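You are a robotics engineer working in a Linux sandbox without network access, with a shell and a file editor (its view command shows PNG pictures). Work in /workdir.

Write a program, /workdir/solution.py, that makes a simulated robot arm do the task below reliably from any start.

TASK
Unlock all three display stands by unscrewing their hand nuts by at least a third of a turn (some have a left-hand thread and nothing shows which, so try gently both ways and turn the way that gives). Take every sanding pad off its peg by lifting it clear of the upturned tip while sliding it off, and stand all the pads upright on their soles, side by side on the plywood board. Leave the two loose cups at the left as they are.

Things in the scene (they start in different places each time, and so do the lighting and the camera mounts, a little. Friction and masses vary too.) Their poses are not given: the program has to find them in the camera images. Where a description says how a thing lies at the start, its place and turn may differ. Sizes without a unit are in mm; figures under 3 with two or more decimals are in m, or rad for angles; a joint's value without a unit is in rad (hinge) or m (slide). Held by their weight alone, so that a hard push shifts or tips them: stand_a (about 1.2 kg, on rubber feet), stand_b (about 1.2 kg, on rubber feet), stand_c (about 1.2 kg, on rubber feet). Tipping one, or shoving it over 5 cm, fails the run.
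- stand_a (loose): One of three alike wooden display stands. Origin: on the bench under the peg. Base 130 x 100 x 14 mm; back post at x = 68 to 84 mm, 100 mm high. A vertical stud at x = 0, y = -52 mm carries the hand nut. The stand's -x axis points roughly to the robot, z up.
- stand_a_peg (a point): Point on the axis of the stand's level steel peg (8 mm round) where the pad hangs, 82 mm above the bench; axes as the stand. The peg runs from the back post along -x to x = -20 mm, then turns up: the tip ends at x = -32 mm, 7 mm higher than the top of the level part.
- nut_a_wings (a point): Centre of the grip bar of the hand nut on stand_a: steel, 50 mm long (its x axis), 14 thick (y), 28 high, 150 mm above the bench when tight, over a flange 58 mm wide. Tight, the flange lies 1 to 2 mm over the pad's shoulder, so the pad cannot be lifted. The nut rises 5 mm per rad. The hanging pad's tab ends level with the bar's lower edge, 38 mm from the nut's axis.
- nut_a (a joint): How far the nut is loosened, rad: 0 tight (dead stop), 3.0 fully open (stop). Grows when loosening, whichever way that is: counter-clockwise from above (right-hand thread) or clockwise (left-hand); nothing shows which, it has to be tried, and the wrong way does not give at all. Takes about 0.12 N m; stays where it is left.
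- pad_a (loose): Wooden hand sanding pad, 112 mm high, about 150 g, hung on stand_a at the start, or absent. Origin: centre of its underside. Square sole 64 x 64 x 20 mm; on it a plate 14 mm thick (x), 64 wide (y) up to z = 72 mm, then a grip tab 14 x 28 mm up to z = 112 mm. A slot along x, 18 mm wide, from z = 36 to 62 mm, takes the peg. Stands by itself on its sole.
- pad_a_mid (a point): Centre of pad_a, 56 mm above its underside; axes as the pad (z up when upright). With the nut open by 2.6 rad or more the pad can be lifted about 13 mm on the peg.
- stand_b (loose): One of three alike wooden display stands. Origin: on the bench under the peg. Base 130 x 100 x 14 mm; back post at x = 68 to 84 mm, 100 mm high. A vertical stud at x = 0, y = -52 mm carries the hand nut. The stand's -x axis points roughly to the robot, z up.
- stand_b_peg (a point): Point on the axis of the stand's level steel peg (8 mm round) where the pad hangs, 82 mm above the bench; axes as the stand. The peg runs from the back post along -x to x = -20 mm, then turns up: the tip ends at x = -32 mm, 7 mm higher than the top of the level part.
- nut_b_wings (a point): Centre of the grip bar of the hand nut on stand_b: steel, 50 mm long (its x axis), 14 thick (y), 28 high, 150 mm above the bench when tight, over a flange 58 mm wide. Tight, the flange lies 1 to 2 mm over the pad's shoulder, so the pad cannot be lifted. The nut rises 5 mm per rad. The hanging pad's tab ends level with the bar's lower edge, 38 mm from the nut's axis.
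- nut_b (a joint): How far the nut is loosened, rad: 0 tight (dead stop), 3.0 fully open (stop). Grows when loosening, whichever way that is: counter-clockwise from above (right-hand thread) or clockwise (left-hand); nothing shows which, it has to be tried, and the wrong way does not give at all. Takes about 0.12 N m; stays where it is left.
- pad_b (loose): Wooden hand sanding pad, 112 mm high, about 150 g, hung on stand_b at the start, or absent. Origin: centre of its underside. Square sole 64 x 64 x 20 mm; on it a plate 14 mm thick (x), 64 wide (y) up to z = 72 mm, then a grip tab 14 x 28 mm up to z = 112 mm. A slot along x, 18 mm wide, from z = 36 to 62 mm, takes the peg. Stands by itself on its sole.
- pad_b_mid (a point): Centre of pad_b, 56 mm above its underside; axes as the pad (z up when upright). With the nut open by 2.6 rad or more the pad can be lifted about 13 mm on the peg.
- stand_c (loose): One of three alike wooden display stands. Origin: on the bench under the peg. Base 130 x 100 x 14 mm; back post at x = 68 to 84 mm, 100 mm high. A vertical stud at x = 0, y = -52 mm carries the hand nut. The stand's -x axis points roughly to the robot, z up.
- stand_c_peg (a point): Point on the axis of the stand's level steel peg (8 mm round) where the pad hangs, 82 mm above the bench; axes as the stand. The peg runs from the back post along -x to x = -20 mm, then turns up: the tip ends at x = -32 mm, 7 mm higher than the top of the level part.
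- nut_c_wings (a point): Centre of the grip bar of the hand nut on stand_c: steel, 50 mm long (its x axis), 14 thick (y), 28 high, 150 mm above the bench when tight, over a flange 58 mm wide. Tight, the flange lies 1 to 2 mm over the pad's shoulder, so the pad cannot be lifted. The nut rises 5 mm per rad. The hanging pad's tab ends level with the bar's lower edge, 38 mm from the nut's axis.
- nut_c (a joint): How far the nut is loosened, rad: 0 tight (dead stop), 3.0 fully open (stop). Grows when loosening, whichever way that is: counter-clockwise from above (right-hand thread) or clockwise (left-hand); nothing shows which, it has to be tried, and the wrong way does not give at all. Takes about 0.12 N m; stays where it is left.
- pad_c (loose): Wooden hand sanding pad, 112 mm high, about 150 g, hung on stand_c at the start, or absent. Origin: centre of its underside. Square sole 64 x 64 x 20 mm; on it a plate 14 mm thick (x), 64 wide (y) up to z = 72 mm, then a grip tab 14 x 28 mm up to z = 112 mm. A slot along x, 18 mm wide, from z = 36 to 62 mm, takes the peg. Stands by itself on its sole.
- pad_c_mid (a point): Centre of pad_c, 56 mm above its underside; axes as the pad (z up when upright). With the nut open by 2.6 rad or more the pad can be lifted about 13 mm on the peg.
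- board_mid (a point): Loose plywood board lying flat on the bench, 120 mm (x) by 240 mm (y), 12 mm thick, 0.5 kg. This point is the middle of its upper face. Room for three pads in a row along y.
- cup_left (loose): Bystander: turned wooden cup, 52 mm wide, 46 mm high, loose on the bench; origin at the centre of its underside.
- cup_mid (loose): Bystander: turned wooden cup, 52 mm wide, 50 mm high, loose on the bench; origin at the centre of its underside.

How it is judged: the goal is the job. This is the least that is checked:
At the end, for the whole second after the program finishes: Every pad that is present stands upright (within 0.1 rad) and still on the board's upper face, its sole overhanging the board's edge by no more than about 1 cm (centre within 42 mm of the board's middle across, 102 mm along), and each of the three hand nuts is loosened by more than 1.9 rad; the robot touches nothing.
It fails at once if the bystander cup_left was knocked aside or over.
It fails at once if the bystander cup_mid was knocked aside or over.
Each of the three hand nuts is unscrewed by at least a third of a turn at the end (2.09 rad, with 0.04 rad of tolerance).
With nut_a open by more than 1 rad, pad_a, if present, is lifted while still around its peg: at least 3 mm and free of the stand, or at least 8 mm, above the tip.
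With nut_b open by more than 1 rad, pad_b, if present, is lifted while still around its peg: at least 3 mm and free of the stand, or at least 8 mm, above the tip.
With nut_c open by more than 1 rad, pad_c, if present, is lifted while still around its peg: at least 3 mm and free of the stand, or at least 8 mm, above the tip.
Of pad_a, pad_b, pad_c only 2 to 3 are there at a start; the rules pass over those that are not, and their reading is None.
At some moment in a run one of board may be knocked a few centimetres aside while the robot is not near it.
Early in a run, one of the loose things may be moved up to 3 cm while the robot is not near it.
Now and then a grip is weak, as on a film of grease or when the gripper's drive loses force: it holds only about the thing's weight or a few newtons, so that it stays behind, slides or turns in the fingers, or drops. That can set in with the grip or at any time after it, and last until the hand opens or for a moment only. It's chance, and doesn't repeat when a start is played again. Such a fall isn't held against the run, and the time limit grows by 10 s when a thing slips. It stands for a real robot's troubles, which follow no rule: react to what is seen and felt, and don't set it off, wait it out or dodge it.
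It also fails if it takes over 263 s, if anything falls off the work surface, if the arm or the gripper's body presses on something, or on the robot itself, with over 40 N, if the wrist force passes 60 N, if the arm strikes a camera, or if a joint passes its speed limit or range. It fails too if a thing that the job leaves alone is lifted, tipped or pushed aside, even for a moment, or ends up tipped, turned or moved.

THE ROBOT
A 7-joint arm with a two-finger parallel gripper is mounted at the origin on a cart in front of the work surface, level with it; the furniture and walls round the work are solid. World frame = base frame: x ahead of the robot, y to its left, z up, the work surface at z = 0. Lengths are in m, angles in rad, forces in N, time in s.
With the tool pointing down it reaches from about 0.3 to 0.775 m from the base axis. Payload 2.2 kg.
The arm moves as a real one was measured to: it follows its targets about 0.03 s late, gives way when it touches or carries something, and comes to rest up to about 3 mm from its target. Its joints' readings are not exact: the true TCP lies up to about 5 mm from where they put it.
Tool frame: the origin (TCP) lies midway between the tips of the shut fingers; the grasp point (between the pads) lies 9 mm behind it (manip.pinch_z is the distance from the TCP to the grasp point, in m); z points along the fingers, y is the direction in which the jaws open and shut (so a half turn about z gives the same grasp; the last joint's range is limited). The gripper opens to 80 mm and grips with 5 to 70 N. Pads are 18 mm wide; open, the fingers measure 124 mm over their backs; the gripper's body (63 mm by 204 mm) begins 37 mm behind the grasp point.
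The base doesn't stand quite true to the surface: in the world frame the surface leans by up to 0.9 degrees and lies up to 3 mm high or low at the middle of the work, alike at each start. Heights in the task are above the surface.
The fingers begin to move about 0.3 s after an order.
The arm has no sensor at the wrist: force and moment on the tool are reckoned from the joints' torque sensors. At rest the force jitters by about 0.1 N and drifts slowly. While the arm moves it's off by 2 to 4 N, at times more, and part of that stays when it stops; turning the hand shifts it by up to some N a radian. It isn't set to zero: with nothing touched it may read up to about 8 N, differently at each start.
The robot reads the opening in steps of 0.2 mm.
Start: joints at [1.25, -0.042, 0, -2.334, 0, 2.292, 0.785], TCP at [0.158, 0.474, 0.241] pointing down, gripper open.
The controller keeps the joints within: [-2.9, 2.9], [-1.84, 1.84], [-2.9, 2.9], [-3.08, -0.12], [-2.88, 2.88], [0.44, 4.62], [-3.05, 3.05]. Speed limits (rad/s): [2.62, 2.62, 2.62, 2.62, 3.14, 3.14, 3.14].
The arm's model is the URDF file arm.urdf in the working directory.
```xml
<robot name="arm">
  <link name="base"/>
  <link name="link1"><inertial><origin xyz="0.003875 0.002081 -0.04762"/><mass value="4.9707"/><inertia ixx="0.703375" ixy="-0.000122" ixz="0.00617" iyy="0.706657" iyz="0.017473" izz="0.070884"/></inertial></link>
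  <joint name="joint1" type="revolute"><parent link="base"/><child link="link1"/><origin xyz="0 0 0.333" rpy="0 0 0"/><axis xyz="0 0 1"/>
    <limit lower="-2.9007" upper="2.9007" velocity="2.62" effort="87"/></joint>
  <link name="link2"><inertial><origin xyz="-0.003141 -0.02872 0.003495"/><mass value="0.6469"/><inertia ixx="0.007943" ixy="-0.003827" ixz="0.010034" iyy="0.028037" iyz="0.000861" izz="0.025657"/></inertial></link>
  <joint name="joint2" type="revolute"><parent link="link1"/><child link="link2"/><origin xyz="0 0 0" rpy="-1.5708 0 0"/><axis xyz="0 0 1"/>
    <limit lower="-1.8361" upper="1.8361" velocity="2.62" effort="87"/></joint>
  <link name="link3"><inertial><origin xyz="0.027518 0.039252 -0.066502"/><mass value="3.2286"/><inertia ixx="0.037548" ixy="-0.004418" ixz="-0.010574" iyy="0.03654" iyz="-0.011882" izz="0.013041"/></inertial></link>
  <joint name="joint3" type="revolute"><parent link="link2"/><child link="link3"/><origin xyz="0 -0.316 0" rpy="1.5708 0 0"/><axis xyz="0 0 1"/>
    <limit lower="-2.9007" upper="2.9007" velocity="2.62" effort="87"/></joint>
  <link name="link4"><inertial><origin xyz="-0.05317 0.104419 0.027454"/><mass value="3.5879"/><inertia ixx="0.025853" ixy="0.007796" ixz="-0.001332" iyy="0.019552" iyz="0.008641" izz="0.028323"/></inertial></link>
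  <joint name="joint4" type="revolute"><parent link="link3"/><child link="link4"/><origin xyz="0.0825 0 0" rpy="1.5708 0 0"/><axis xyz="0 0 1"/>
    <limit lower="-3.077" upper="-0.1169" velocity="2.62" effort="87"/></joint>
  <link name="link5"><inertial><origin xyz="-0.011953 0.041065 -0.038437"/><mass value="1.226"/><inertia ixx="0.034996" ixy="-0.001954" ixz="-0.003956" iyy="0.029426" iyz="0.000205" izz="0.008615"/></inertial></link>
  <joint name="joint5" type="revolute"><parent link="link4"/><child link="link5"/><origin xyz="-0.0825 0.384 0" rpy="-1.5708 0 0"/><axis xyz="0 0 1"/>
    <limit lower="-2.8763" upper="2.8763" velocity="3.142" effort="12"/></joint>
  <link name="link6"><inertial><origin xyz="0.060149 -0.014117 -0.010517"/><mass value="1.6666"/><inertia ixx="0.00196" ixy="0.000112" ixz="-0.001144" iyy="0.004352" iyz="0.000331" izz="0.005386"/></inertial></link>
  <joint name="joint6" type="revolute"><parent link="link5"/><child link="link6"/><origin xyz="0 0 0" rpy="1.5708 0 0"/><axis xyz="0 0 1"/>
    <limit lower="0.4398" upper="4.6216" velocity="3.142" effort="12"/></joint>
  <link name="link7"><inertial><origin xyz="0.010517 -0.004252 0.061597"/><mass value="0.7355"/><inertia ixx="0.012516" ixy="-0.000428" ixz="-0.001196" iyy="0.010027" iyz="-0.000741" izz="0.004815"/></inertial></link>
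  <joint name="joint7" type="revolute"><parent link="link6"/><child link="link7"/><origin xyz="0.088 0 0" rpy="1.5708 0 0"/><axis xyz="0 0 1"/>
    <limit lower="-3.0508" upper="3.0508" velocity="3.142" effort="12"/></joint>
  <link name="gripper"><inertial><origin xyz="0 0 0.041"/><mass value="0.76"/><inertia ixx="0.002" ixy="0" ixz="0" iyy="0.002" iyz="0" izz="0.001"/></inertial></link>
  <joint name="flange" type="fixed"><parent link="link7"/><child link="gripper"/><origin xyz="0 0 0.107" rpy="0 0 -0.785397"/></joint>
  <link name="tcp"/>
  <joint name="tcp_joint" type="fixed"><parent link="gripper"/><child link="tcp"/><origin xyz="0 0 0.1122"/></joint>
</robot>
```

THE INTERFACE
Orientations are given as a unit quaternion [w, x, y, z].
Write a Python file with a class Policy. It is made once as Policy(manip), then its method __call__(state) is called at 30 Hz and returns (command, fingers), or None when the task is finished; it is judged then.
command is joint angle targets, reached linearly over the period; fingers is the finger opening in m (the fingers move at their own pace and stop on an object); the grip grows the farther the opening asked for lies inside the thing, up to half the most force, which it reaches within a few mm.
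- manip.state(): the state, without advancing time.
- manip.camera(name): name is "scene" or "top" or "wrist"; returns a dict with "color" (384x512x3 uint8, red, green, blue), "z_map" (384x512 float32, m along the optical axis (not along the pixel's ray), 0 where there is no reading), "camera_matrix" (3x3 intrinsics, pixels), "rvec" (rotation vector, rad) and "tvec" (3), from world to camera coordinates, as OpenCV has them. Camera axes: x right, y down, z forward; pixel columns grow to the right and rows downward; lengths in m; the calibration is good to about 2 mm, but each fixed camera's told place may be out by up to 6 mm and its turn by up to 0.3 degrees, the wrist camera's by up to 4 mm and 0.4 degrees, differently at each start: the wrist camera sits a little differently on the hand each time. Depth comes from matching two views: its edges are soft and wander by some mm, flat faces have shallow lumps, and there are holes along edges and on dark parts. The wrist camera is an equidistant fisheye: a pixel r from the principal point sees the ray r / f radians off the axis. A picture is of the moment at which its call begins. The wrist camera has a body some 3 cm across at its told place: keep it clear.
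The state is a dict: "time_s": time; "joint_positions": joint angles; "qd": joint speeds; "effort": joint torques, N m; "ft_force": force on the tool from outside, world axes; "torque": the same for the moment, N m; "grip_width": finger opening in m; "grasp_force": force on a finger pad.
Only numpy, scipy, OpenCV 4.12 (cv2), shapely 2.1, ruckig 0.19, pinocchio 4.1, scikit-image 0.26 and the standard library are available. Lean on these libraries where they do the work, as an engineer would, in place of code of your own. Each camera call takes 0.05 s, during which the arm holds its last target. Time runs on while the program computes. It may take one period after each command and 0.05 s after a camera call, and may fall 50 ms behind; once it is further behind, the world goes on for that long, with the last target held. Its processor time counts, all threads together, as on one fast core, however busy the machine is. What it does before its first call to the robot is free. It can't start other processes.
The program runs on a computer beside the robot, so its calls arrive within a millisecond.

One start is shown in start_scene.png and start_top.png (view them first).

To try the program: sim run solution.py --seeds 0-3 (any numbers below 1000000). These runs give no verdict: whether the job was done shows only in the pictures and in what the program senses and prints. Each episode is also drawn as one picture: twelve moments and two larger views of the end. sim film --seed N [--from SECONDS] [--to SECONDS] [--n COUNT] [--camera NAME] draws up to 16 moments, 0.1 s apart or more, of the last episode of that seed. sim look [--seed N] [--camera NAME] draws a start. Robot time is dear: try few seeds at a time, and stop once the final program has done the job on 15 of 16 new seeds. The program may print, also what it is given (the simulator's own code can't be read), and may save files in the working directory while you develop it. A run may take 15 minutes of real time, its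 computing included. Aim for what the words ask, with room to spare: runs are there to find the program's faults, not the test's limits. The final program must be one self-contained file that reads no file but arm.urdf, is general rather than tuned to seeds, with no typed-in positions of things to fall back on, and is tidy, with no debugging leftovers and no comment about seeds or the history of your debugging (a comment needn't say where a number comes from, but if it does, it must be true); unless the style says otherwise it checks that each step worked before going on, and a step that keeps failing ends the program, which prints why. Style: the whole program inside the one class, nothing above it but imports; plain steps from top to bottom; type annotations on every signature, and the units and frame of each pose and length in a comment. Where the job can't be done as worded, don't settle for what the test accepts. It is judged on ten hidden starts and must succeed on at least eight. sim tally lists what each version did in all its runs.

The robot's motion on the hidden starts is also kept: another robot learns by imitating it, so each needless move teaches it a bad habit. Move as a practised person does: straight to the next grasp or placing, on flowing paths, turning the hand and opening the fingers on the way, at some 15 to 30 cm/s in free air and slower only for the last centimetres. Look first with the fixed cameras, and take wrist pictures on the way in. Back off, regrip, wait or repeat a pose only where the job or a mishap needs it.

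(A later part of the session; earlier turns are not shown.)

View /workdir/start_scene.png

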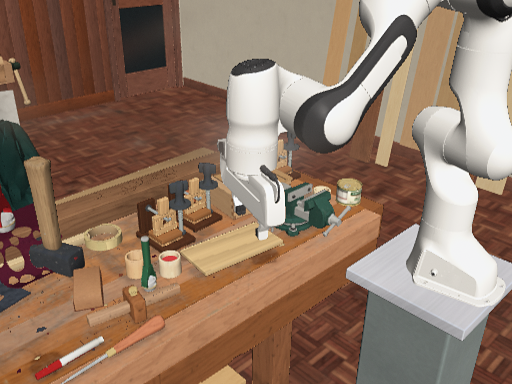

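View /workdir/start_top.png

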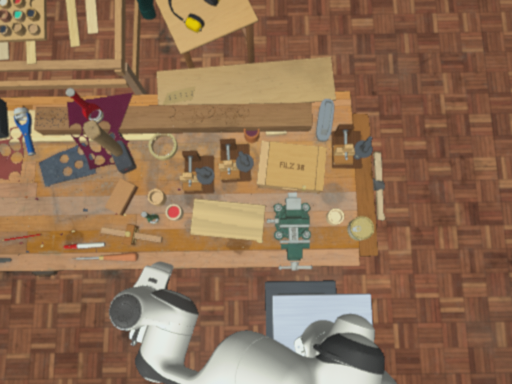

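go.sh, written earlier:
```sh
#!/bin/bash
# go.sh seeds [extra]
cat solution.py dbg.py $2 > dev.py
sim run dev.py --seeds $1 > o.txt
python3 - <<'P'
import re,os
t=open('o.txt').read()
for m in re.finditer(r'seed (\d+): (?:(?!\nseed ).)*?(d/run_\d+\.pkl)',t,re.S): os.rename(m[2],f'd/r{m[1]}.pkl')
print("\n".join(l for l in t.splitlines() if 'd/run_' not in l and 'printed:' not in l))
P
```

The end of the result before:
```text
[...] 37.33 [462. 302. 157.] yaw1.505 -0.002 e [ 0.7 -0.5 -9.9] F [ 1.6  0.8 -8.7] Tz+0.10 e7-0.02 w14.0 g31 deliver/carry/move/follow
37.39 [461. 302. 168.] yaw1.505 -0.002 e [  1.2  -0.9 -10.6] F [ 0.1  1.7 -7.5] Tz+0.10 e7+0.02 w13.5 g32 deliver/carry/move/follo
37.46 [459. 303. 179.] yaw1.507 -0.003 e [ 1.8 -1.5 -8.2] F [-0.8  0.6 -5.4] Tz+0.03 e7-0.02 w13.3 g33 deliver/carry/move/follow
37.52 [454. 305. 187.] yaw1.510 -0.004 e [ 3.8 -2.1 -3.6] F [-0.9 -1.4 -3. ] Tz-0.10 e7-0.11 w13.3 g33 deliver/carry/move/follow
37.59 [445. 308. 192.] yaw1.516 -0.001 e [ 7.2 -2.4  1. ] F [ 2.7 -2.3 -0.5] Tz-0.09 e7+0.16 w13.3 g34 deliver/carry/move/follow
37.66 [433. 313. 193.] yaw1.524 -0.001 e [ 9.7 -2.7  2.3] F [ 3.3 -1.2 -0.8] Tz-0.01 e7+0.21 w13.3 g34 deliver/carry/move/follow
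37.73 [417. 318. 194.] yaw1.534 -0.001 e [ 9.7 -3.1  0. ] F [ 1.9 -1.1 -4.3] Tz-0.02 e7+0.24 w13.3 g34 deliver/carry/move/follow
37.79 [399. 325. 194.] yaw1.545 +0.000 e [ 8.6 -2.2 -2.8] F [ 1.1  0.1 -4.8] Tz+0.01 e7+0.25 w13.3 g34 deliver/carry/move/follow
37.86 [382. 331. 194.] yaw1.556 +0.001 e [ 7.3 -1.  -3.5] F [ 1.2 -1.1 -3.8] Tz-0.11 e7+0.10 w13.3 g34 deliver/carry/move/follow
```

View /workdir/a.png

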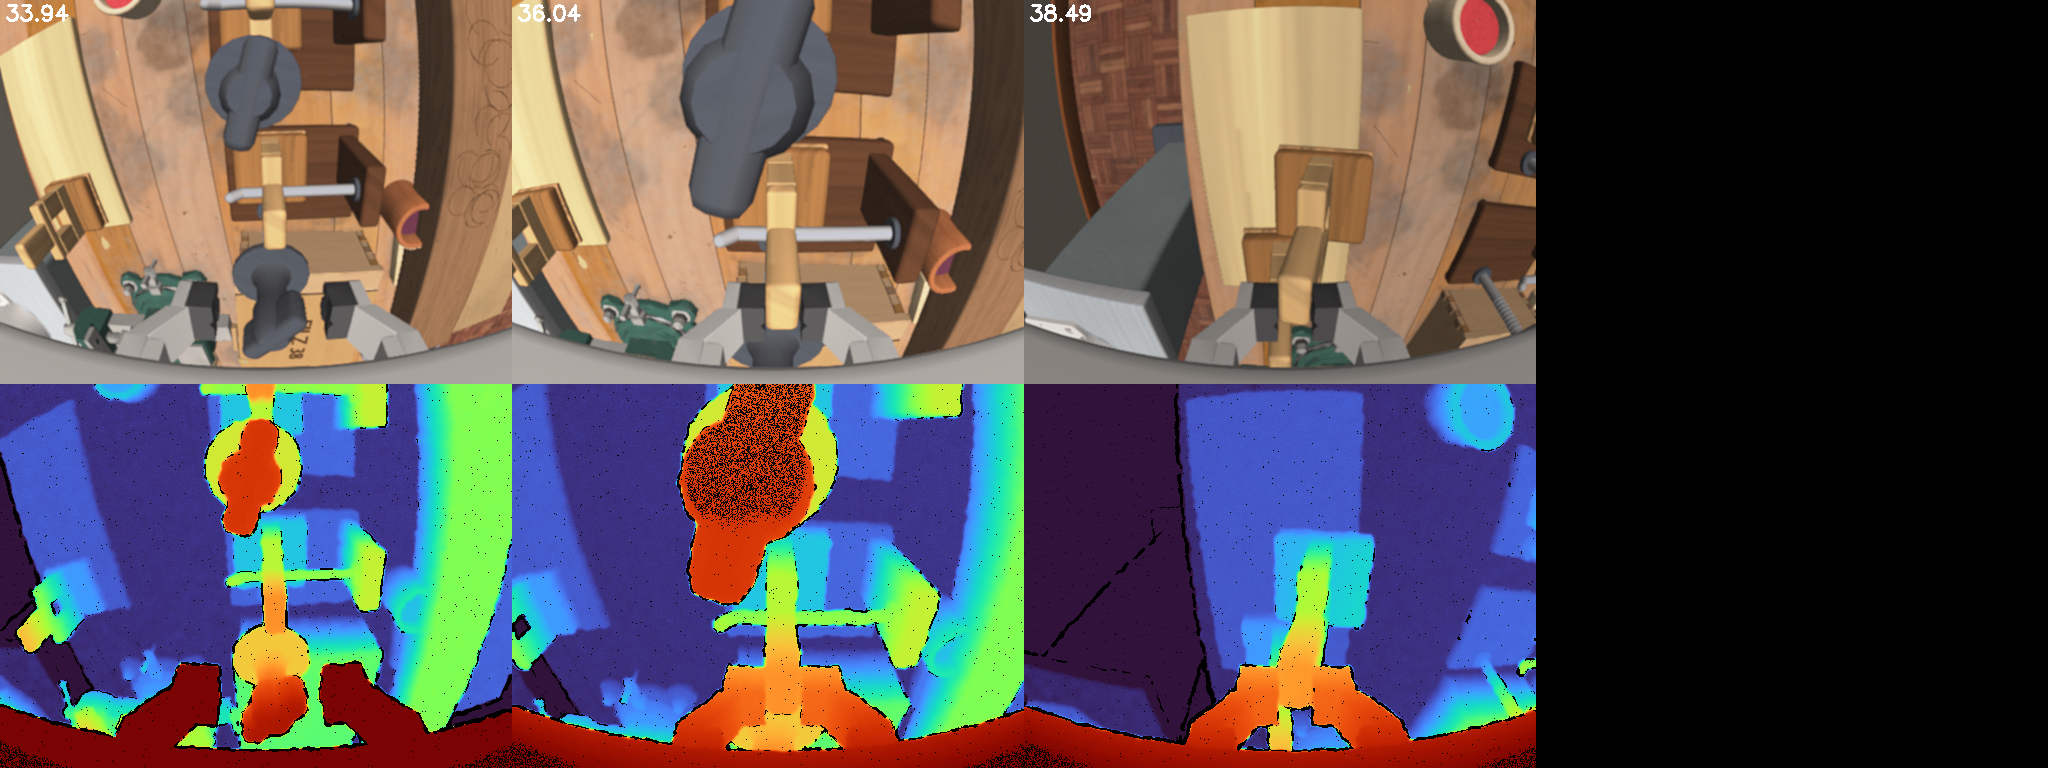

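```bash
cd /workdir; python3 - <<'E'
from ed import *
rep("WRIST_RANGE = 2.98","WRIST_RANGE = 3.0");rep("TRIES = 5","TRIES = 6");rep("(2.8, 2.5) if","(2.8, 2.45) if")
rep('''    HANG_Z =''','''    FIRM = 15.0  # N on a finger pad; a grip below this has gone weak
    HANG_Z =''')
rep("self._find_way(start, -way)","self._find_way(stand, start, -way)")
fn('_find_way','''
    def _find_way(self, stand: SimpleNamespace, start: np.ndarray, first: int) -> Generator[Any, None, int]:
        """Tries the gripped nut gently both ways from the hand coordinates start.

        Returns the way that gives, with the hand still turning. Unless first names a way, the
        one that leaves the wrist more range is tried first.
        """
        # Bearing down on the nut helps to keep the stand from skidding round with it.
        with suppress(self.Mishap):
            yield from self._shift(np.array([0, 0, -0.005]), speed=0.06, blend=0.001, push=14.0)
        first = first or (1 if self.joints[6] > 0 else -1)
        for way in (first, -first):
            before, yaw = self._look("wrist"), self.goal[3]
            self._start_stroke(self.goal + [0, 0, 0, way * 0.14, 0, 0], spin=0.3)
            while -way * (self.state["torque"][2] - self.free_torque) < 0.38:  # N m
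                if way * (self._setpoint()[3] - yaw) > 0.1:
                    if self._stand_likeness(stand, before, self._look("wrist")) > 0.6:
                        break
                    return way
                yield self._tick()
            yield from self._stop(0)
        raise self.Mishap("the nut gives neither way")
''')
rep('''        self._see_board(self._cloud("top"))
        obstacles = self._obstacles(cloud, pad, stand)
''','''        if not self._see_board(cloud):
            self._see_board(self._cloud("top"))
''')
rep('''        self._see_held_pad(self._cloud("wrist"))
        lifted''','''        closer = self._cloud("wrist")
        self._see_held_pad(closer)
        lifted''')
rep('''        if lifted < 0.006:
            raise self.Mishap("the pad stayed behind on its peg")
''','''        if lifted < 0.008 or self.state["grasp_force"] < self.FIRM:
            yield from self._shift(np.array([0, 0, -max(lifted, 0)]), speed=0.06, blend=0.003)
            raise self.Mishap("the grip does not lift the pad firmly")
''')
rep('''        yield from self._shift(stand.pose.rotation @ [-0.049 - x, 0, 0], 0.1, 0.012, push=10.0)
        stand.has_pad = False
        yield from self._leave_stand(stand, obstacles)
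''','''        yield from self._shift(stand.pose.rotation @ [-0.049 - x, 0, 0], 0.1, blend=0.045, push=8.0)
        self._see_board(closer)
        obstacles = self._obstacles(cloud, pad, stand)
        yield from self._follow(blend=0.014, push=7.0)
        yield from self._leave_stand(stand, obstacles)
        stand.has_pad = False
''')
rep("self.held.inverse(), speed=0.15, blend=0.008)","self.held.inverse(), 0.15, blend=0.01, push=9.0)")
fn('_carry','''
    def _carry(self, along: float, obstacles: np.ndarray) -> Generator:
        """Takes the held pad to just above its place, no higher than the things between ask."""
        here = self._pose_at(self.goal) * self.held
        place = self._choose_place(along, self.held, obstacles)[0]
        if place is None:
            raise self.Mishap("the board cannot be reached with this grip")
        hover = place * self._pose([0, 0, 0.034])
        target = hover * self.held.inverse()
        shape = self._top_points(self.PAD)  # pad frame
        ends = np.vstack([self._apply(here, shape), self._apply(hover, shape)])
        leaning = self.held.rotation[2, 2] > -0.9  # such a hand reaches out low beside the pad
        lane = shapely.MultiPoint(ends[:, :2]).convex_hull.buffer(0.1 if leaning else 0.01)
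        crossed = obstacles[shapely.contains_xy(lane, obstacles[:, :2])]
        climb = crossed[:, 2].max(initial=0) + 0.025 - hover.translation[2]  # m above the hover
        if climb > 0.012 or here.translation[2] < 0.04:
            over = self._pose([0, 0, max(climb, 0)]) * target
            rise = over.translation[2] - self.goal[2]
            yield from self._rise(over.translation[2], blend=np.clip(0.6 * rise, 0.01, 0.04))
            yield from self._move(over, blend=0.045)
        yield from self._move(target, blend=0.004)
''')
fn('_set_down','''
    def _set_down(self, along: float, obstacles: np.ndarray) -> Generator:
        """Looks at board and grip once more, stands the pad down and sees that it stands."""
        cloud = self._cloud("wrist")
        self._see_board(cloud)
        self._see_held_pad(cloud)
        place = self._choose_place(along, self.held, obstacles)[0]
        if place is None:
            raise self.Mishap("the pad has turned too far in the fingers")
        target = place * self.held.inverse()
        yield from self._line_up(self._pose([0, 0, 0.030]) * target)
        yield from self._move(self._pose([0, 0, -0.001]) * target, speed=0.08, blend=0.005, push=10.0)
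        self.held, self.fingers = None, self.OPEN  # the fingers start to open as the pad lands
        with suppress(self.Mishap):  # over the last millimetres, resistance is the board
            yield from self._follow(push=5.0)
        yield from self._release()
        pad, seen = self._fit(self.PAD, place, self._cloud("wrist"), range(6))
        if seen < 60 or not self._stands_on_board(pad):
            raise self.Mishap("the pad does not stand on the board")
        self.placed[along] = self.board.inverse() * pad
        yield from self._rise(self.LOOK_Z, blend=0.06)
''')
rep('''        if best is None:
            raise RuntimeError("the board is out of reach")
''','')
rep('''tuple[pin.SE3, float]:
        """Pad pose in the row that leaves room for the hand, and that room (m)."""''','''tuple[pin.SE3 | None, float]:
        """Pad pose in the row that leaves the hand room (None if out of reach), and that room (m)."""''')
rep('''                    obstacles = yield from self._pick_up(near, along)
''','''                    pad, cloud = yield from self._search(near)
                    offset = self.board.actInv(pad.translation) - [0, along, 0]  # m, board frame
                    askew = self._wrap(self._yaw(pad) - self._yaw(self.board), np.pi / 2)
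                    if self._stands_on_board(pad) and abs(offset[1]) < 0.006 and abs(askew) < 0.15:
                        self.placed[along] = self.board.inverse() * pad
                        return
                    obstacles = yield from self._pick_up(pad, cloud, along)
''')
fn('_pick_up','''
    def _search(self, near: np.ndarray) -> Generator[Any, None, tuple[pin.SE3, np.ndarray]]:
        """Looks down on where a pad fell, if need be from two sides; returns it and the points seen."""
        for yaw in (self.goal[3], self.goal[3] - 2.0):
            yield from self._move(self._pose_at(np.r_[near[:2], max(self.goal[2], 0.25), yaw, 0, 0]))
            cloud = self._cloud("wrist")
            self._see_board(cloud)
            pad = self._see_fallen_pad(cloud, near)
            if pad is not None:
                return pad, cloud
        raise RuntimeError("a fallen pad is nowhere to be seen")

    def _pick_up(self, pad: pin.SE3, cloud: np.ndarray, along: float) -> Generator[Any, None, np.ndarray]:
        """Grips a fallen pad so that it can be stood upright; returns the obstacle points around."""
        obstacles = self._obstacles(cloud, pad, None)
        target = self._choose_grasp(pad, cloud, obstacles, along)
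        before = target * self._pose([0, 0, -0.035])
        yield from self._move(pin.SE3(target.rotation, np.r_[before.translation[:2], self.goal[2]]), blend=0.02)
        yield from self._move(before, blend=0.01)
        yield from self._grasp(target, speed=0.06)
        self.held = self._tool().inverse() * pad
        yield from self._shift(np.array([0, 0, 0.012]), speed=0.08, blend=0.002, push=12.0)
        self._see_held_pad(self._cloud("wrist"))

        # From under a peg or a nut the pad has to be drawn out before it can rise.
        for stand in self.stands:
            x, y, _ = self._apply(stand.pose.inverse() * pad, self._top_points(self.PAD)).T  # stand frame
            under = (np.abs(x) < 0.042) & (np.abs(y + 0.035) < 0.05)
            if under.any() and pad.translation[2] < 0.07:
                out = stand.pose.rotation @ [-0.045 - x[under].max(), 0, 0]
                yield from self._shift(out, speed=0.1, blend=0.003, push=10.0)
        return obstacles

    def _choose_grasp(self, pad: pin.SE3, cloud: np.ndarray, obstacles: np.ndarray, along: float) -> pin.SE3:
        """Tool pose on a fallen pad's tab with room for the hand both here and at the board."""
        ground = self._thin(self._within(cloud[cloud[:, 2] < 0.027], pad.translation, 0.2), 0.005)
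        around = np.vstack([obstacles, ground[self._distances(self.PAD, pad, ground) > 0.008]])
        options = []
        for yaw, lean in product(np.arange(4) * np.pi / 2, np.linspace(-1.2, 1.2, 13)):
            raised = pad.rotation[2] * np.abs([np.cos(yaw), np.sin(yaw), 0]) * 0.004  # m, pad frame
            grip = self._tab_grasp(yaw, lean, raised + [0, 0, self.TAB_GRASP - 0.012 * abs(lean)])
            tilt = np.arccos(np.clip(-(pad * grip).rotation[2, 2], -1, 1))  # of the hand from plumb
            if tilt < 1.1:
                twist = abs(self._coordinates(pad * grip)[3] - self.goal[3])
                options.append((0.003 * (tilt ** 2 + lean ** 2) + 0.0005 * twist, grip))
        best, best_score = None, -np.inf
        for index in np.argsort([option[0] for option in options]):
            cost, grip = options[index]
            if 0.008 - cost <= best_score:
                break
            tool = pad * grip
            path = [self._pose([0, 0, z]) * tool * self._pose([0, 0, -0.035]) for z in (0, 0.04, 0.08)]
            room = min(0.008, *(self._clearance(self.HAND, pose, around) for pose in [tool] + path))
            if room > -0.003 and room - cost > best_score and self._reachable(tool):
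                room = min(room, self._choose_place(along, grip.inverse(), obstacles)[1])
                if room > -0.003 and room - cost > best_score:
                    best, best_score = tool, room - cost
        if best is None:
            raise RuntimeError("a fallen pad lies where the hand cannot grip it")
        return best
''')
rep('''    def _grasp(self, target: pin.SE3) ->''','''    def _grasp(self, target: pin.SE3, speed: float = 0.15) ->''')
rep("self._move(target, speed=0.15, blend=0.006, push=15.0)","self._move(target, speed, blend=0.08 * speed, push=15.0)")
fn('_cloud','''
    def _look(self, name: str, with_hand: bool = False) -> SimpleNamespace:
        """Takes a picture; returns its colours, its points near the bench and their pixels' indices.

        A wrist picture's points leave out soft edges and, as a rule, the hand.
        """
        picture = self.manip.camera(name)
        depth, matrix = picture["z_map"], picture["camera_matrix"]
        valid = depth > 0
        if name == "wrist":
            valid &= cv2.morphologyEx(depth, cv2.MORPH_GRADIENT, np.ones((3, 3))) < 0.05 * depth
            valid[::2, ::2] = valid[1::2, 1::2] = False
        rows, columns = np.nonzero(valid)
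        rays = np.c_[(columns - matrix[0, 2]) / matrix[0, 0], (rows - matrix[1, 2]) / matrix[1, 1]]
        if name == "wrist":
            angle = np.maximum(np.hypot(*rays.T), 1e-9)
            rays *= (np.tan(angle) / angle)[:, None]
        points = np.c_[rays, np.ones(len(rays))] * depth[valid][:, None]  # camera frame
        points = (points - np.ravel(picture["tvec"])) @ cv2.Rodrigues(picture["rvec"])[0]
        keep = (points[:, 2] > -0.04) & (np.hypot(points[:, 0], points[:, 1]) < 0.9)
        if name == "wrist" and not with_hand:
            tool = self._tool()
            points -= tool.rotation @ self.camera_shift
            x, y, z = self._apply(tool.inverse(), points).T  # tool frame
            beyond_jaw = np.abs(y) - self.state["grip_width"] / 2
            finger = (np.abs(x) < 0.016) & (beyond_jaw > -0.002) & (beyond_jaw < 0.03) & (z < 0.005)
            body = (np.abs(x) < 0.04) & (np.abs(y) < 0.11) & (z < -0.04)
            keep &= ~(finger | body)
        return SimpleNamespace(color=picture["color"], points=points[keep], pixels=np.flatnonzero(valid)[keep])

    def _cloud(self, name: str) -> np.ndarray:
        return self._look(name).points
''')
rep('self._cloud("wrist", with_hand=True))','self._look("wrist", with_hand=True).points)')
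rep('''    def _see_hanging_pad(''','''    def _stand_likeness(self, stand: SimpleNamespace, before: SimpleNamespace, after: SimpleNamespace) -> float:
        """Correlation of a stand's edges in two wrist pictures: near 1 if it turned with the hand."""
        column = np.array([[0.025, -0.016, 0.07, 0.065, 0.05, 0.07]])  # stand frame: all over the base
        off_axis = np.linalg.norm(before.points[:, :2] - stand.nut[:2], axis=1)
        on_stand = ((self._distances(column, stand.pose, before.points) < 0.012)
                    & (off_axis > np.where(before.points[:, 2] > 0.025, 0.036, 0.022)))
        mask = np.zeros(before.color.shape[:2], np.uint8)
        mask.flat[before.pixels[on_stand]] = 1
        mask = cv2.erode(cv2.dilate(mask, np.ones((9, 9))), np.ones((15, 15))) > 0
        first, second = (np.ravel([slope[mask] for slope in cv2.spatialGradient(
            cv2.cvtColor(look.color, cv2.COLOR_RGB2GRAY))]).astype(float) for look in (before, after))
        return first @ second / max(np.linalg.norm(first) * np.linalg.norm(second), 1.0)

    def _see_hanging_pad(''')
fn('_see_held_pad','''
    def _see_held_pad(self, cloud: np.ndarray) -> None:
        """Updates how the pad sits in the hand: it can slide down and swing between the jaws."""
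        tool = self._tool()
        cloud = self._thin(self._within(cloud, (tool * self.held).act(np.array([0, 0, 0.05])), 0.08), 0.003)
        cloud = cloud[cloud[:, 2] > 0.02]
        sample = cloud[::1 + len(cloud) // 500]
        slides, swings = np.arange(0, 0.021, 0.003), (0, -0.1, 0.1, -0.25, 0.25)  # m, rad
        guesses = [self._pose([0, 0, -slide]) * tool * pin.exp6(np.array([0, 0, 0, 0, swing, 0.0])) * self.held
                   for slide, swing in product(slides, swings)]
        best = np.argmax([np.sum(np.abs(self._distances(self.PAD, guess, sample)) < 0.0025) for guess in guesses])
        jaws = int(np.argmax(np.abs(self.held.rotation[1, :2])))  # pad axis along which they shut
        free = (1 - jaws, 2, 3 + jaws) if best < 3 * len(swings) else range(6)
        pad, seen = self._fit(self.PAD, guesses[best], cloud, free)
        if seen < 60:
            raise self.Mishap("the pad is not seen in the hand")
        self.held = tool.inverse() * pad

    def _see_fallen_pad(self, cloud: np.ndarray, near: np.ndarray) -> pin.SE3 | None:
        """Pose of the pad among the points that nothing known accounts for, if it is there."""
        new = self._thin(self._within(cloud[cloud[:, 2] > 0.006], near, 0.22), 0.003)
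        board = (np.array([[0, 0, -0.006, 0.06, 0.12, 0.003]]), self.board)
        for boxes, pose in self._known_shapes(None) + [board]:
            new = new[self._distances(boxes, pose, new) > 0.007]
        above = [cKDTree(self.clutter).query(new + [0, 0, z])[0] for z in np.arange(0, 0.11, 0.015)]
        clear = new[np.min(above, axis=0) > 0.012]
        if len(clear) < 60:
            return None
        crowd = cKDTree(clear).query_ball_point(clear, 0.04, return_length=True)
        middle = self._within(clear, clear[crowd.argmax()], 0.06).mean(axis=0)
        clear = self._within(clear, middle, 0.1)

        # A right pose has many points on it, and the camera does not see through it.
        eye = self._tool().act(self.HAND[-1, :3].copy())
        ranges = np.linalg.norm(cloud - eye, axis=1)
        sight = cKDTree((cloud - eye) / ranges[:, None])
        best, best_score = None, 100
        for (roll, pitch), yaw in product(((0, 0), (np.pi / 2, 0), (0, 1.83)), np.arange(9) * 2 * np.pi / 9):
            guess = pin.SE3(pin.rpy.rpyToMatrix(roll, pitch, yaw), middle - [0, 0, 0.01]) * self._pose([0, 0, -0.035])
            guess = self._fit(self.PAD, guess, clear, range(6), margins=(0.05, 0.02))[0]
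            pad = self._fit(self.PAD, guess, new, range(6))[0]
            rays = self._apply(pad, self._top_points(self.PAD * [1, 1, 1, 0.85, 0.85, 0.85])) - eye
            lengths = np.linalg.norm(rays, axis=1)
            miss, index = sight.query(rays / lengths[:, None])
            seen_through = np.sum((miss < 0.005) & (ranges[index] > lengths + 0.008))
            score = np.sum(np.abs(self._distances(self.PAD, pad, clear)) < 0.002) - 8 * seen_through
            if score > best_score:
                best, best_score = pad, score
        return best
''')
rep('''cloud: np.ndarray) -> None:
        """Finds the rectangle with most board-high and least bench-high area, if it shows."""''','''cloud: np.ndarray) -> bool:
        """Finds the rectangle with most board-high and least bench-high area; tells if it shows."""''')
rep('''        scores[:, np.hypot(*np.indices((size, size)) - middle) * cell > reach] = 0
        if scores.max() < 0.2:
            return
        turn, row, column = np.nonzero(scores > scores.max() - 0.004)''','''        away = np.hypot(*np.indices((size, size)) - middle) * cell / reach
        scores -= np.where(away > 1, 1, 0.02 * away)  # with an edge hidden, it has not moved
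        if scores.max() < 0.2:
            return False
        turn, row, column = np.nonzero(scores > scores.max() - 0.003)''')
rep('''yaws[turn].mean())
''','''yaws[turn].mean())
        return True
''')
rep('''        bench = self._bench_z(cloud)
        height = cloud[:, 2] - bench
''','''        close = np.abs(cloud[:, :2] - centre).max(axis=1) < cell * size / 2
        cloud, bench = cloud[close], self._bench_z(cloud)[close]
        height = cloud[:, 2] - bench
''')
fn('_known_points','''
    def _known_shapes(self, own: SimpleNamespace | None) -> list[tuple[np.ndarray, pin.SE3]]:
        """Shapes and poses of the placed pads and of the stands other than own."""
        shapes = [(self.PAD, self.board * pose) for pose in self.placed.values()]
        for stand in self.stands:
            if stand is not own:
                shapes.append((self.STAND, stand.pose))
                if stand.has_pad:
                    shapes.append((self.PAD, stand.pose * self._pose([0, 0, self.HANG_Z])))
        return shapes

    def _known_points(self, own: SimpleNamespace | None) -> np.ndarray:
        return np.vstack([self._apply(pose, self._top_points(boxes)) for boxes, pose in self._known_shapes(own)])
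''')
rep('''cloud: np.ndarray,
             free: Sequence[int]) -> tuple''','''cloud: np.ndarray, free: Sequence[int],
             margins: Sequence[float] = (0.008, 0.004)) -> tuple''')
rep('''that may vary.
''','''that may vary.
        Each round of the fit takes the points within the next margin (m).
''')
rep('''        cloud = self._within(cloud, pose.translation, 0.13)
        cloud = cloud[::1 + len(cloud) // 8000]
        for margin in (0.014, 0.004):  # m
''','''        cloud = self._thin(self._within(cloud, pose.translation, 0.13), 0.003)
        for margin in margins:
''')
rep('''    def _stand_pose(self, nut: np.ndarray, bench: float, cloud: np.ndarray) -> pin.SE3:
        """Pose of the stand whose nut is at world x, y; its back post gives the heading."""
        tops = self._within(cloud[np.abs(cloud[:, 2] - bench - 0.1) < 0.007], nut, 0.125)
        poses = [self._pose(np.r_[nut, bench], yaw) * self._pose([0, 0.052, 0])
                 for yaw in np.arange(-0.7, 0.71, 0.1)]''','''    def _stand_pose(self, nut: np.ndarray, bench: float, cloud: np.ndarray) -> pin.SE3:
        """Pose of the stand whose nut is at world x, y, on a bench at world z; its post gives the heading."""
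        tops = self._within(cloud[np.abs(cloud[:, 2] - bench - 0.1) < 0.007], nut, 0.125)
        tops = self._thin(tops * [1, 1, 0] + [0, 0, bench + 0.1], 0.002)
        poses = [self._pose(np.r_[nut, bench], yaw) * self._pose([0, 0.052, 0])
                 for yaw in np.arange(-0.6, 0.61, 0.1)]''')
rep("def _find_way(s,start,f)","def _find_way(s,t,start,f)",'dbg.py');rep("_find_way(start,f)","_find_way(t,start,f)",'dbg.py')
rep('''    def _fit(s,*a):
        r=super()._fit(*a)''','''    def _stand_likeness(s,*a):
        r=super()._stand_likeness(*a);s.say('likeness',round(r,2));return r
    def _see_fallen_pad(s,*a):
        r=super()._see_fallen_pad(*a);s.say('fallen',r is not None and _f(r));return r
    def _choose_grasp(s,*a):
        r=super()._choose_grasp(*a);s.say('grasp',s._coordinates(r));return r
    def _fit(s,*a,**k):
        r=super()._fit(*a,**k)''','dbg.py')
rep("s.pics[-1][0],_f(s.board))","s.pics[-1][0],_f(s.board) if r else r)",'dbg.py')
rep("'world',_f(s._tool()*s.held))","'world',_f(s._tool()*s.held),s.seen)",'dbg.py')
E
cat > notorque.py <<'E'

_B2=Policy
class Policy(_B2):
    def __call__(s,st):
        st=dict(st);st['torque']=st['torque']*0
        return super().__call__(st)
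    def _deliver(s,*a):
        s.placed[len(s.placed)]=pin.SE3.Identity();return;yield
    def _check_row(s):
        return;yield
E
./go.sh 3-4 notorque.py; for i in 3 4; do python3 lg.py $i | grep -E 'way|turn|like|cpu'; done
cat > a.py <<'E'
from u import *
import solution,time
log,pics,txt=pickle.load(open('d/rslip.pkl','rb'))
class Mn:
    pinch_z=.0088
    def state(s): return pics[0][1]
    def camera(s,n): return s.c
m=Mn();p=solution.Policy(m);m.c=pics[0][2];p._calibrate_wrist_camera()
for n,st,c in pics:
    if n=='wrist' and st['grip_width']<.015:
        p.state=st;m.c=c;h=p.held=p._tab_grasp(np.pi/2,.1,[0,.003,.101]).inverse();t=time.time();cl=p._cloud(n);t1=time.time();p._see_held_pad(cl);d=h.inverse()*p.held
        print(st['time_s'],d.translation*1000,pin.rpy.matrixToRpy(d.rotation),t1-t,time.time()-t1)
E
python3 a.py
```

```text
seed 3: ran (34.45 s)
  peaks (forces smoothed over 0.04 s; joint_speed as a share of its limit): {'wrist_N': 12.37, 'joint_speed': 0.77}
    Done: three nuts open, 2 pads upright on the board.
seed 4: ran (35.33 s, 0.11 s of it while the program computed)
  peaks (forces smoothed over 0.04 s; joint_speed as a share of its limit): {'wrist_N': 13.17, 'joint_speed': 0.68}
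    Done: three nuts open, 2 pads upright on the board.
seed 3 drawn, picture: /workdir/pics/film_29_3.png
seed 4 drawn, picture: /workdir/pics/film_29_4.png
2 run
  0.00 cpu 0.207 unscrew/move/follow
  5.12 likeness 0.75
  5.65 likeness 0.31
  5.65 way 1 second wrong angle -0.104 T right 0.0 T wrong 0.0 press 5.0 8.8
  7.53 turn 2.39 min pull -0.02 tool err (0.5+1.6j)
 12.62 likeness 0.38
 12.62 way 1 first wrong angle 0.0 T right -0.0 T wrong -0.0 press 5.0 8.2
 13.23 turn 0.65 min pull -2.51 tool err (-0.7-1.9j)
 16.35 likeness 0.05
 16.35 way -1 first wrong angle -0.0 T right 0.0 T wrong 0.0 press 5.0 12.1
 17.90 turn -1.95 min pull -0.12 tool err (0.4-0.1j)
 22.83 turn -0.85 min pull -0.23 tool err (1.1+0.2j)
 26.58 likeness 0.12
 26.58 way 1 first wrong angle 0.0 T right -0.0 T wrong -0.0 press 5.0 6.5
 27.20 turn 0.65 min pull -2.59 tool err (-2.3-0.3j)
 30.32 likeness 0.04
 30.32 way -1 first wrong angle -0.0 T right 0.0 T wrong 0.0 press 5.0 10.8
 32.33 turn -2.73 min pull -0.09 tool err (0.9+0.5j)
  0.00 cpu 0.186 unscrew/move/follow
  5.28 likeness 0.66
  5.81 likeness 0.15
  5.81 way -1 second wrong angle -0.104 T right 0.0 T wrong 0.0 press 5.0 10.2
  7.46 turn -2.01 min pull 0.19 tool err 0.6j
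 12.22 turn -0.49 min pull -0.21 tool err (1.3+0j)
 16.74 likeness 0.14
 16.74 way -1 first wrong angle -0.0 T right 0.0 T wrong 0.0 press 5.0 8.7
 17.43 turn -0.76 min pull -2.15 tool err (-3.6+2.3j)
 20.54 likeness 0.0
 20.54 way 1 first wrong angle 0.0 T right -0.0 T wrong -0.0 press 5.0 10.8
 22.59 turn 2.8 min pull -0.07 tool err (0.6-0.4j)
 27.41 likeness 0.03
 27.41 way 1 first wrong angle 0.0 T right -0.0 T wrong -0.0 press 5.0 8.5
 28.02 turn 0.65 min pull -2.52 tool err (-3.3-0.4j)
 31.14 likeness 0.06
 31.14 way -1 first wrong angle -0.0 T right 0.0 T wrong 0.0 press 5.0 11.0
 33.16 turn -2.72 min pull -0.15 tool err (1.4+0.5j)
16.625 [-0.     -1.9181  0.5301] [-0.0065  0.      0.    ] 0.008973360061645508 0.010138273239135742
20.3083 [ 0.     -1.8605  0.302 ] [ 0.0021  0.     -0.    ] 0.010339736938476562 0.006163835525512695
36.0417 [ -1.7699   1.2509 -13.5024] [ 0.0225 -0.0031 -0.0355] 0.008443593978881836 0.012256860733032227
38.4917 [-0.     -2.544   0.4704] [-0.022  0.    -0.   ] 0.010590553283691406 0.006426095962524414
```

```bash
cd /workdir; python3 - <<'E'
from ed import *
fn('_stand_likeness','''
    def _stand_turn(self, stand: SimpleNamespace, before: SimpleNamespace, after: SimpleNamespace) -> float:
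        """The turn about its nut (rad) that best matches a stand's shades in two wrist pictures."""
        column = np.array([[0.025, -0.016, 0.07, 0.065, 0.05, 0.07]])  # stand frame: all over the base
        axis = self._pose(stand.nut)
        off_axis = np.linalg.norm(before.points[:, :2] - stand.nut[:2], axis=1)
        old = np.flatnonzero((self._distances(column, stand.pose, before.points) < 0.008)
                             & (off_axis > np.where(before.points[:, 2] > 0.025, 0.034, 0.02)))
        old = old[::1 + len(old) // 1500]
        new = np.flatnonzero(self._distances(column, stand.pose, after.points) < 0.02)
        tree = cKDTree(after.points[new], balanced_tree=False)
        turns, mismatch = np.linspace(-0.1, 0.1, 11), []
        for turn in turns:
            moved = self._apply(self._pose(stand.nut, turn) * axis.inverse(), before.points[old])
            gaps, nearest = tree.query(moved, distance_upper_bound=0.003)
            met = np.isfinite(gaps)
            shades = before.shades[old[met]] - after.shades[new[nearest[met]]]
            mismatch.append(np.abs(shades).sum() / max(met.sum(), 1) + abs(turn))
        return turns[np.argmin(mismatch)]
''')
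rep('''self._stand_likeness(stand, before, self._look("wrist")) > 0.6:''','''way * self._stand_turn(stand, before, self._look("wrist")) > 0.03:''')
rep('''        return SimpleNamespace(color=picture["color"], points=points[keep], pixels=np.flatnonzero(valid)[keep])''','''        shades = cv2.cvtColor(picture["color"], cv2.COLOR_RGB2GRAY)[valid]
        return SimpleNamespace(points=points[keep], shades=shades[keep].astype(float))''')
rep("returns its colours, its points near the bench and their pixels' indices.","returns its points near the bench and their shades of grey.")
rep('''        slides, swings = np.arange(0, 0.021, 0.003), (0, -0.1, 0.1, -0.25, 0.25)  # m, rad
        guesses = [self._pose([0, 0, -slide]) * tool * pin.exp6(np.array([0, 0, 0, 0, swing, 0.0])) * self.held
                   for slide, swing in product(slides, swings)]
        best = np.argmax([np.sum(np.abs(self._distances(self.PAD, guess, sample)) < 0.0025) for guess in guesses])
''','''        in_front = sample + 0.04 * (self._eye() - sample)  # seen to be empty
        swings = [(0, 0), (0, 0.12), (0, -0.12), (0, 0.26), (0, -0.26), (0.15, 0), (-0.15, 0)]  # about tool x, y
        guesses = [self._pose([0, 0, -slide]) * tool * pin.exp6(np.r_[0, 0, 0, swing, 0.0]) * self.held
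                   for slide, swing in product(np.arange(0, 0.022, 0.003), swings)]
        best = np.argmax([np.sum(np.abs(self._distances(self.PAD, guess, sample)) < 0.0025)
                          - 2 * np.sum(self._distances(self.PAD, guess, in_front) < -0.002) for guess in guesses])
''')
rep("eye = self._tool().act(self.HAND[-1, :3].copy())","eye = self._eye()")
rep('''    def _sag(''','''    def _eye(self) -> np.ndarray:
        """The wrist camera's position."""
        return self._apply(self._tool(), self.HAND[-1, :3] - self.camera_shift)

    def _sag(''')
rep("[0.074, 0, -0.092,","[0.074, -0.004, -0.092,")
s=open('dbg.py').read().replace('_stand_likeness','_stand_turn').replace("'likeness'","'stand turn'");open('dbg.py','w').write(s)
E
python3 a.py; cat > b.py <<'E'
from u import *
import solution,time
class Mn:
    pinch_z=.0088
    def state(s): return pics[0][1]
    def camera(s,n): return s.c
for r in (3,4):
  log,pics,txt=pickle.load(open(f'd/r{r}.pkl','rb'))
  m=Mn();p=solution.Policy(m);m.c=pics[0][2];p._calibrate_wrist_camera();m.c=pics[1][2];p._survey()
  for l in txt:
    if 'likeness' in l:
        t=float(l.split()[0]);k=[i for i,x in enumerate(pics) if abs(x[1]['time_s']-t)<.006][0];L=[]
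        for j in(k-1,k): p.state=pics[j][1];m.c=pics[j][2];L.append(p._look('wrist'));L.append(p._yaw(p._tool()))
        T=p._tool().translation;s=min(p.stands,key=lambda s:np.linalg.norm(s.nut-T));s.pose=p._pose(np.r_[(T-s.nut)[:2],0])*s.pose;s.nut[:2]=T[:2]
        t0=time.time();print(l,'hand',round(L[3]-L[1],3),'stand',round(p._stand_turn(s,L[0],L[2]),2),round(time.time()-t0,3),p.state['grip_width'],'de7',p.state['effort'][6]-pics[k-1][1]['effort'][6])
E
python3 b.py
```

```text
16.625 [-0.     -1.9181  0.5301] [-0.0065  0.      0.    ] 0.01307368278503418 0.01601123809814453
20.3083 [ 0.     -1.8605  0.302 ] [ 0.0021  0.     -0.    ] 0.010888099670410156 0.011208057403564453
36.0417 [ -1.7699   1.2509 -13.5024] [ 0.0225 -0.0031 -0.0355] 0.008918046951293945 0.015417814254760742
38.4917 [ 24.5519  -2.9792 -13.6508] [-0.0297 -0.2287  0.0192] 0.00969696044921875 0.011868000030517578
  5.12 likeness 0.75 hand -0.093 stand -0.08 0.015 0.013776 de7 0.41685562493760075
  5.65 likeness 0.31 hand 0.085 stand 0.02 0.015 0.013776 de7 -0.6373216013005321
 12.62 likeness 0.38 hand 0.089 stand 0.02 0.017 0.013776 de7 -0.7451507507642775
 16.35 likeness 0.05 hand -0.096 stand 0.0 0.016 0.013776 de7 0.20984932801883585
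 26.58 likeness 0.12 hand 0.09 stand 0.02 0.018 0.013776 de7 -0.6626104321306401
 30.32 likeness 0.04 hand -0.096 stand 0.0 0.018 0.013776 de7 0.11870438013301711
  5.28 likeness 0.66 hand 0.091 stand 0.06 0.013 0.013776 de7 -0.5506745929533591
  5.81 likeness 0.15 hand -0.083 stand 0.0 0.012 0.013776 de7 0.6803837087261753
 16.74 likeness 0.14 hand -0.09 stand -0.04 0.016 0.013776 de7 0.6995570003157113
 20.54 likeness 0.0 hand 0.095 stand 0.0 0.017 0.013776 de7 -0.14804187925019457
 27.41 likeness 0.03 hand 0.091 stand 0.04 0.016 0.013776 de7 -0.588190151482439
 31.14 likeness 0.06 hand -0.095 stand 0.0 0.016 0.013776 de7 0.28769172733140447
```

```bash
cd /workdir; python3 - <<'E'
from ed import *
rep('''        for way in (first, -first):
            before''','''        # A way does not give if the moment (N m) or the stand's skid (rad) passes its limit.
        for way, moment, skid in ((first, 0.36, 0.03), (-first, 0.42, 0.05), (first, 0.55, 0.07)):
            before''')
rep("< 0.38:  # N m","< moment:");rep('self._look("wrist")) > 0.03:','self._look("wrist")) > skid:')
rep("pull[2] < -0.002 or","pull[2] < -0.0014 or")
rep('''stand: SimpleNamespace, start: np.ndarray, first: int) -> Generator[Any, None, int]:
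        """Tries the gripped nut gently both ways from the hand coordinates start.''','''stand: SimpleNamespace, first: int) -> Generator[Any, None, int]:
        """Tries the gripped nut gently both ways.''')
rep("self._find_way(stand, start, -way)","self._find_way(stand, -way)")
rep("def _find_way(s,t,start,f):\n        k=","def _find_way(s,t,f):\n        start=s.goal.copy();k=",'dbg.py');rep("_find_way(t,start,f)","_find_way(t,f)",'dbg.py')
E
cat > su.py <<'E'
from u import *
import sys,itertools
for r in sys.argv[1:]:
    log,pics,txt=pickle.load(open(f'd/r{r}.pkl','rb'));print('---',r)
    for l in txt:
        if any(k in l for k in(' way',' turn','cpu','fallen','grasp [')) and not l.startswith('  0.00'):print(l)
    print(*[l for l in txt[-3:] if 'on board' in l],sep='\n')
    t=np.array([l[0]['time_s'] for l in log]);Fo=np.array([l[0]['ft_force'] for l in log]);d=np.linalg.norm(Fo[3:]-Fo[:-3],axis=1);last=-9
    for k in np.flatnonzero(d>6.5):
        w=log[k+2][3]
        if t[k]-last>.5 and 'find_way' not in w and 'turn' not in w and 'set_down/follow' not in w and 'release' not in w: print('  jolt',round(t[k+3],2),(Fo[k+3]-Fo[k]).round(1),w)
        last=t[k]
    W=[(round(l[0]['time_s'],2),l[3]) for l in log if 0.5<l[0]['grasp_force']<15 and 'grasp' not in l[3] and 'release' not in l[3]]
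    if W: print('  weak',len(W),W[0],W[-1])
E
./go.sh 4-9; python3 su.py 4 5 6 7 8 9
```

```text
seed 4: ran (44.95 s, 0.07 s of it while the program computed)
  peaks (forces smoothed over 0.04 s; joint_speed as a share of its limit): {'wrist_N': 12.41, 'joint_speed': 0.7}
    Done: three nuts open, 2 pads upright on the board.
seed 5: ran (38.53 s, 0.07 s of it while the program computed)
  peaks (forces smoothed over 0.04 s; joint_speed as a share of its limit): {'wrist_N': 11.52, 'joint_speed': 0.64}
    Done: three nuts open, 2 pads upright on the board.
seed 6: ran (48.83 s, 0.11 s of it while the program computed)
  peaks (forces smoothed over 0.04 s; joint_speed as a share of its limit): {'wrist_N': 11.9, 'joint_speed': 0.67}
    Trying again at 37.0 s: the grip does not lift the pad firmly.
    Trying again at 40.4 s: the grip does not lift the pad firmly.
    Done: three nuts open, 2 pads upright on the board.
seed 7: ran (38.72 s, 0.15 s of it while the program computed)
  peaks (forces smoothed over 0.04 s; joint_speed as a share of its limit): {'wrist_N': 11.67, 'joint_speed': 0.64}
    Done: three nuts open, 2 pads upright on the board.
seed 8: ran (52.02 s, 0.08 s of it while the program computed)
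  peaks (forces smoothed over 0.04 s; joint_speed as a share of its limit): {'wrist_N': 12.91, 'joint_speed': 0.79}
    Done: three nuts open, 3 pads upright on the board.
seed 9: ran (46.57 s, 0.05 s of it while the program computed)
  peaks (forces smoothed over 0.04 s; joint_speed as a share of its limit): {'wrist_N': 11.56, 'joint_speed': 0.64}
    Done: three nuts open, 2 pads upright on the board.
seed 4 drawn, picture: /workdir/pics/film_35_4.png
seed 5 drawn, picture: /workdir/pics/film_35_5.png
seed 6 drawn, picture: /workdir/pics/film_35_6.png
seed 7 drawn, picture: /workdir/pics/film_35_7.png
seed 8 drawn, picture: /workdir/pics/film_35_8.png
seed 9 drawn, picture: /workdir/pics/film_35_9.png
6 run
--- 4
  5.53 stand turn 0.0
  5.53 way -1 second wrong angle -0.034 T right 0.18 T wrong -0.38 press 5.0 11.2
  7.15 turn -2.01 min pull -0.08 tool err (0.9+0.3j)
 11.92 turn -0.49 min pull -0.18 tool err (1.3+0j)
 16.75 stand turn 0.0
 16.75 way 1 second wrong angle -0.044 T right 0.24 T wrong -0.53 press 5.0 11.7
 18.83 turn 2.8 min pull -0.11 tool err (0.2+0.2j)
 29.67 stand turn 0.0
 29.67 way -1 second wrong angle -0.034 T right 0.14 T wrong -0.55 press 5.0 8.9
 31.32 turn -2.07 min pull -0.17 tool err (0.7+0.2j)
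 36.18 turn -0.73 min pull -0.25 tool err (1.1+0.2j)
 42.65 on board [-8.4 38.8 -0.5] rpy[-0.004  0.     0.002] 529
 43.60 on board [  1.6 -38.5   0.1] rpy[-0.003 -0.001 -0.009] 362
 43.60 on board [-9.3 37.8 -0. ] rpy[-0.004  0.     0.016] 437
--- 5
  4.33 stand turn 0.0
  4.33 way 1 first wrong angle 0.0 T right 0.11 T wrong -0.27 press 5.0 11.8
  6.21 turn 2.5 min pull -0.08 tool err (0.6-0.1j)
 11.12 stand turn 0.06
 11.12 cpu 0.065 unscrew/find_way/find_way
 11.66 stand turn 0.0
 11.66 way -1 second wrong angle -0.104 T right 0.28 T wrong -0.2 press 5.0 9.4
 13.78 turn -2.8 min pull -0.48 tool err (0.9-0.6j)
 27.71 stand turn 0.0
 27.71 way -1 first wrong angle -0.0 T right 0.21 T wrong 0.05 press 5.0 9.7
 29.76 turn -2.8 min pull -0.21 tool err (1-0j)
 36.23 on board [-22.7  39.6   0.1] rpy[-0.003  0.002 -0.024] 520
 37.17 on board [-20.5 -41.    0. ] rpy[-0.005 -0.004 -0.021] 343
 37.17 on board [-21.9  39.3  -0.4] rpy[-0.003  0.002 -0.026] 385
--- 6
  4.96 stand turn -0.02
  4.96 way -1 first wrong angle -0.04 T right 0.45 T wrong -0.42 press 5.0 7.8
  5.51 turn -0.5 min pull -1.8 tool err (-1.7+1.5j)
  8.62 stand turn 0.0
  8.62 way 1 first wrong angle 0.0 T right 0.3 T wrong 0.07 press 5.0 11.5
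 10.51 turn 2.49 min pull -0.04 tool err -0j
 15.19 stand turn 0.06
 15.19 cpu 0.067 unscrew/find_way/find_way
 15.72 stand turn 0.0
 15.72 way -1 second wrong angle -0.104 T right 0.28 T wrong -0.31 press 5.0 10.9
 17.84 turn -2.8 min pull 0.28 tool err (0.8+0.7j)
 31.04 stand turn 0.0
 31.04 way -1 first wrong angle -0.0 T right 0.3 T wrong -0.12 press 5.0 11.3
 33.09 turn -2.8 min pull -0.14 tool err (2+0.6j)
 46.52 on board [ 0.5 39.3  0.1] rpy[-0.003  0.003  0.   ] 517
 47.48 on board [  0.4 -41.3   0.2] rpy[-0.002  0.002 -0.025] 375
 47.48 on board [ 0.1 38.5  0.3] rpy[-0.003  0.003  0.   ] 452
  weak 34 (36.52, 'deliver/unhook/shift/follow') (40.54, 'deliver/stop')
--- 7
  4.02 stand turn 0.0
  4.02 way 1 first wrong angle 0.0 T right 0.15 T wrong -0.13 press 5.0 9.5
  5.90 turn 2.5 min pull -0.06 tool err (0.3-0.1j)
 11.20 stand turn 0.0
 11.20 way -1 second wrong angle -0.044 T right 0.17 T wrong -0.44 press 5.0 10.2
 13.22 turn -2.66 min pull -0.06 tool err (0.5+0.2j)
 26.48 stand turn 0.0
 26.48 way -1 first wrong angle -0.0 T right 0.17 T wrong 0.06 press 5.0 11.3
 28.53 turn -2.8 min pull -0.06 tool err (0.5+0.5j)
 36.37 on board [ 2.  39.7  0.2] rpy[-0.004 -0.006  0.01 ] 473
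 37.32 on board [  0.2 -39.8   0.5] rpy[-0.002 -0.016 -0.034] 341
 37.32 on board [ 1.4 38.6 -0.2] rpy[-0.004 -0.006 -0.002] 389
--- 8
  5.17 stand turn -0.08
  5.70 stand turn 0.0
  5.70 way 1 second wrong angle -0.104 T right 0.24 T wrong -0.33 press 5.0 8.6
  7.52 turn 2.27 min pull 0.04 tool err (0.5+1.1j)
 12.28 turn 0.53 min pull -0.24 tool err (-0.5-0.6j)
 24.13 stand turn 0.0
 24.13 way -1 second wrong angle -0.044 T right 0.33 T wrong -0.47 press 5.0 11.8
 25.82 turn -2.13 min pull -0.0 tool err (0.9-0.1j)
 30.68 turn -0.67 min pull -0.22 tool err (0.9+0.1j)
 41.13 stand turn 0.0
 41.13 way -1 first wrong angle -0.0 T right 0.26 T wrong 0.05 press 5.0 12.9
 43.18 turn -2.8 min pull -0.11 tool err (0.9+0.4j)
 50.67 on board [ -1.7 -80.6   0.1] rpy[-0.002 -0.006 -0.024] 518
 50.67 on board [-10.6  -0.1   0.1] rpy[-0.004  0.    -0.011] 350
 50.67 on board [-11.2  77.7  -0.2] rpy[-0.003  0.001 -0.009] 448
--- 9
  4.55 stand turn 0.0
  4.55 way 1 second wrong angle -0.054 T right 0.37 T wrong -0.44 press 5.0 12.3
  6.47 turn 2.5 min pull 0.07 tool err (1.4+0.1j)
 11.85 stand turn 0.04
 12.38 stand turn 0.0
 12.38 way -1 second wrong angle -0.104 T right 0.24 T wrong -0.26 press 5.0 10.2
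 14.07 turn -2.03 min pull 0.22 tool err (0.1+0.6j)
 18.97 turn -0.77 min pull -0.23 tool err (1.5+0.1j)
 31.52 stand turn 0.0
 31.52 way -1 second wrong angle -0.034 T right 0.19 T wrong -0.51 press 5.0 10.8
 33.20 turn -2.14 min pull -0.14 tool err (1.1+0.1j)
 38.00 turn -0.66 min pull -0.23 tool err (1.3+0.3j)
 44.27 on board [ 0.4 39.2 -0.2] rpy[-0.     0.008 -0.009] 480
 45.22 on board [ -8.4 -45.7   0.2] rpy[-0.001  0.007 -0.08 ] 285
 45.22 on board [-4.3 42.2  0.4] rpy[-0.001  0.008 -0.042] 335
```

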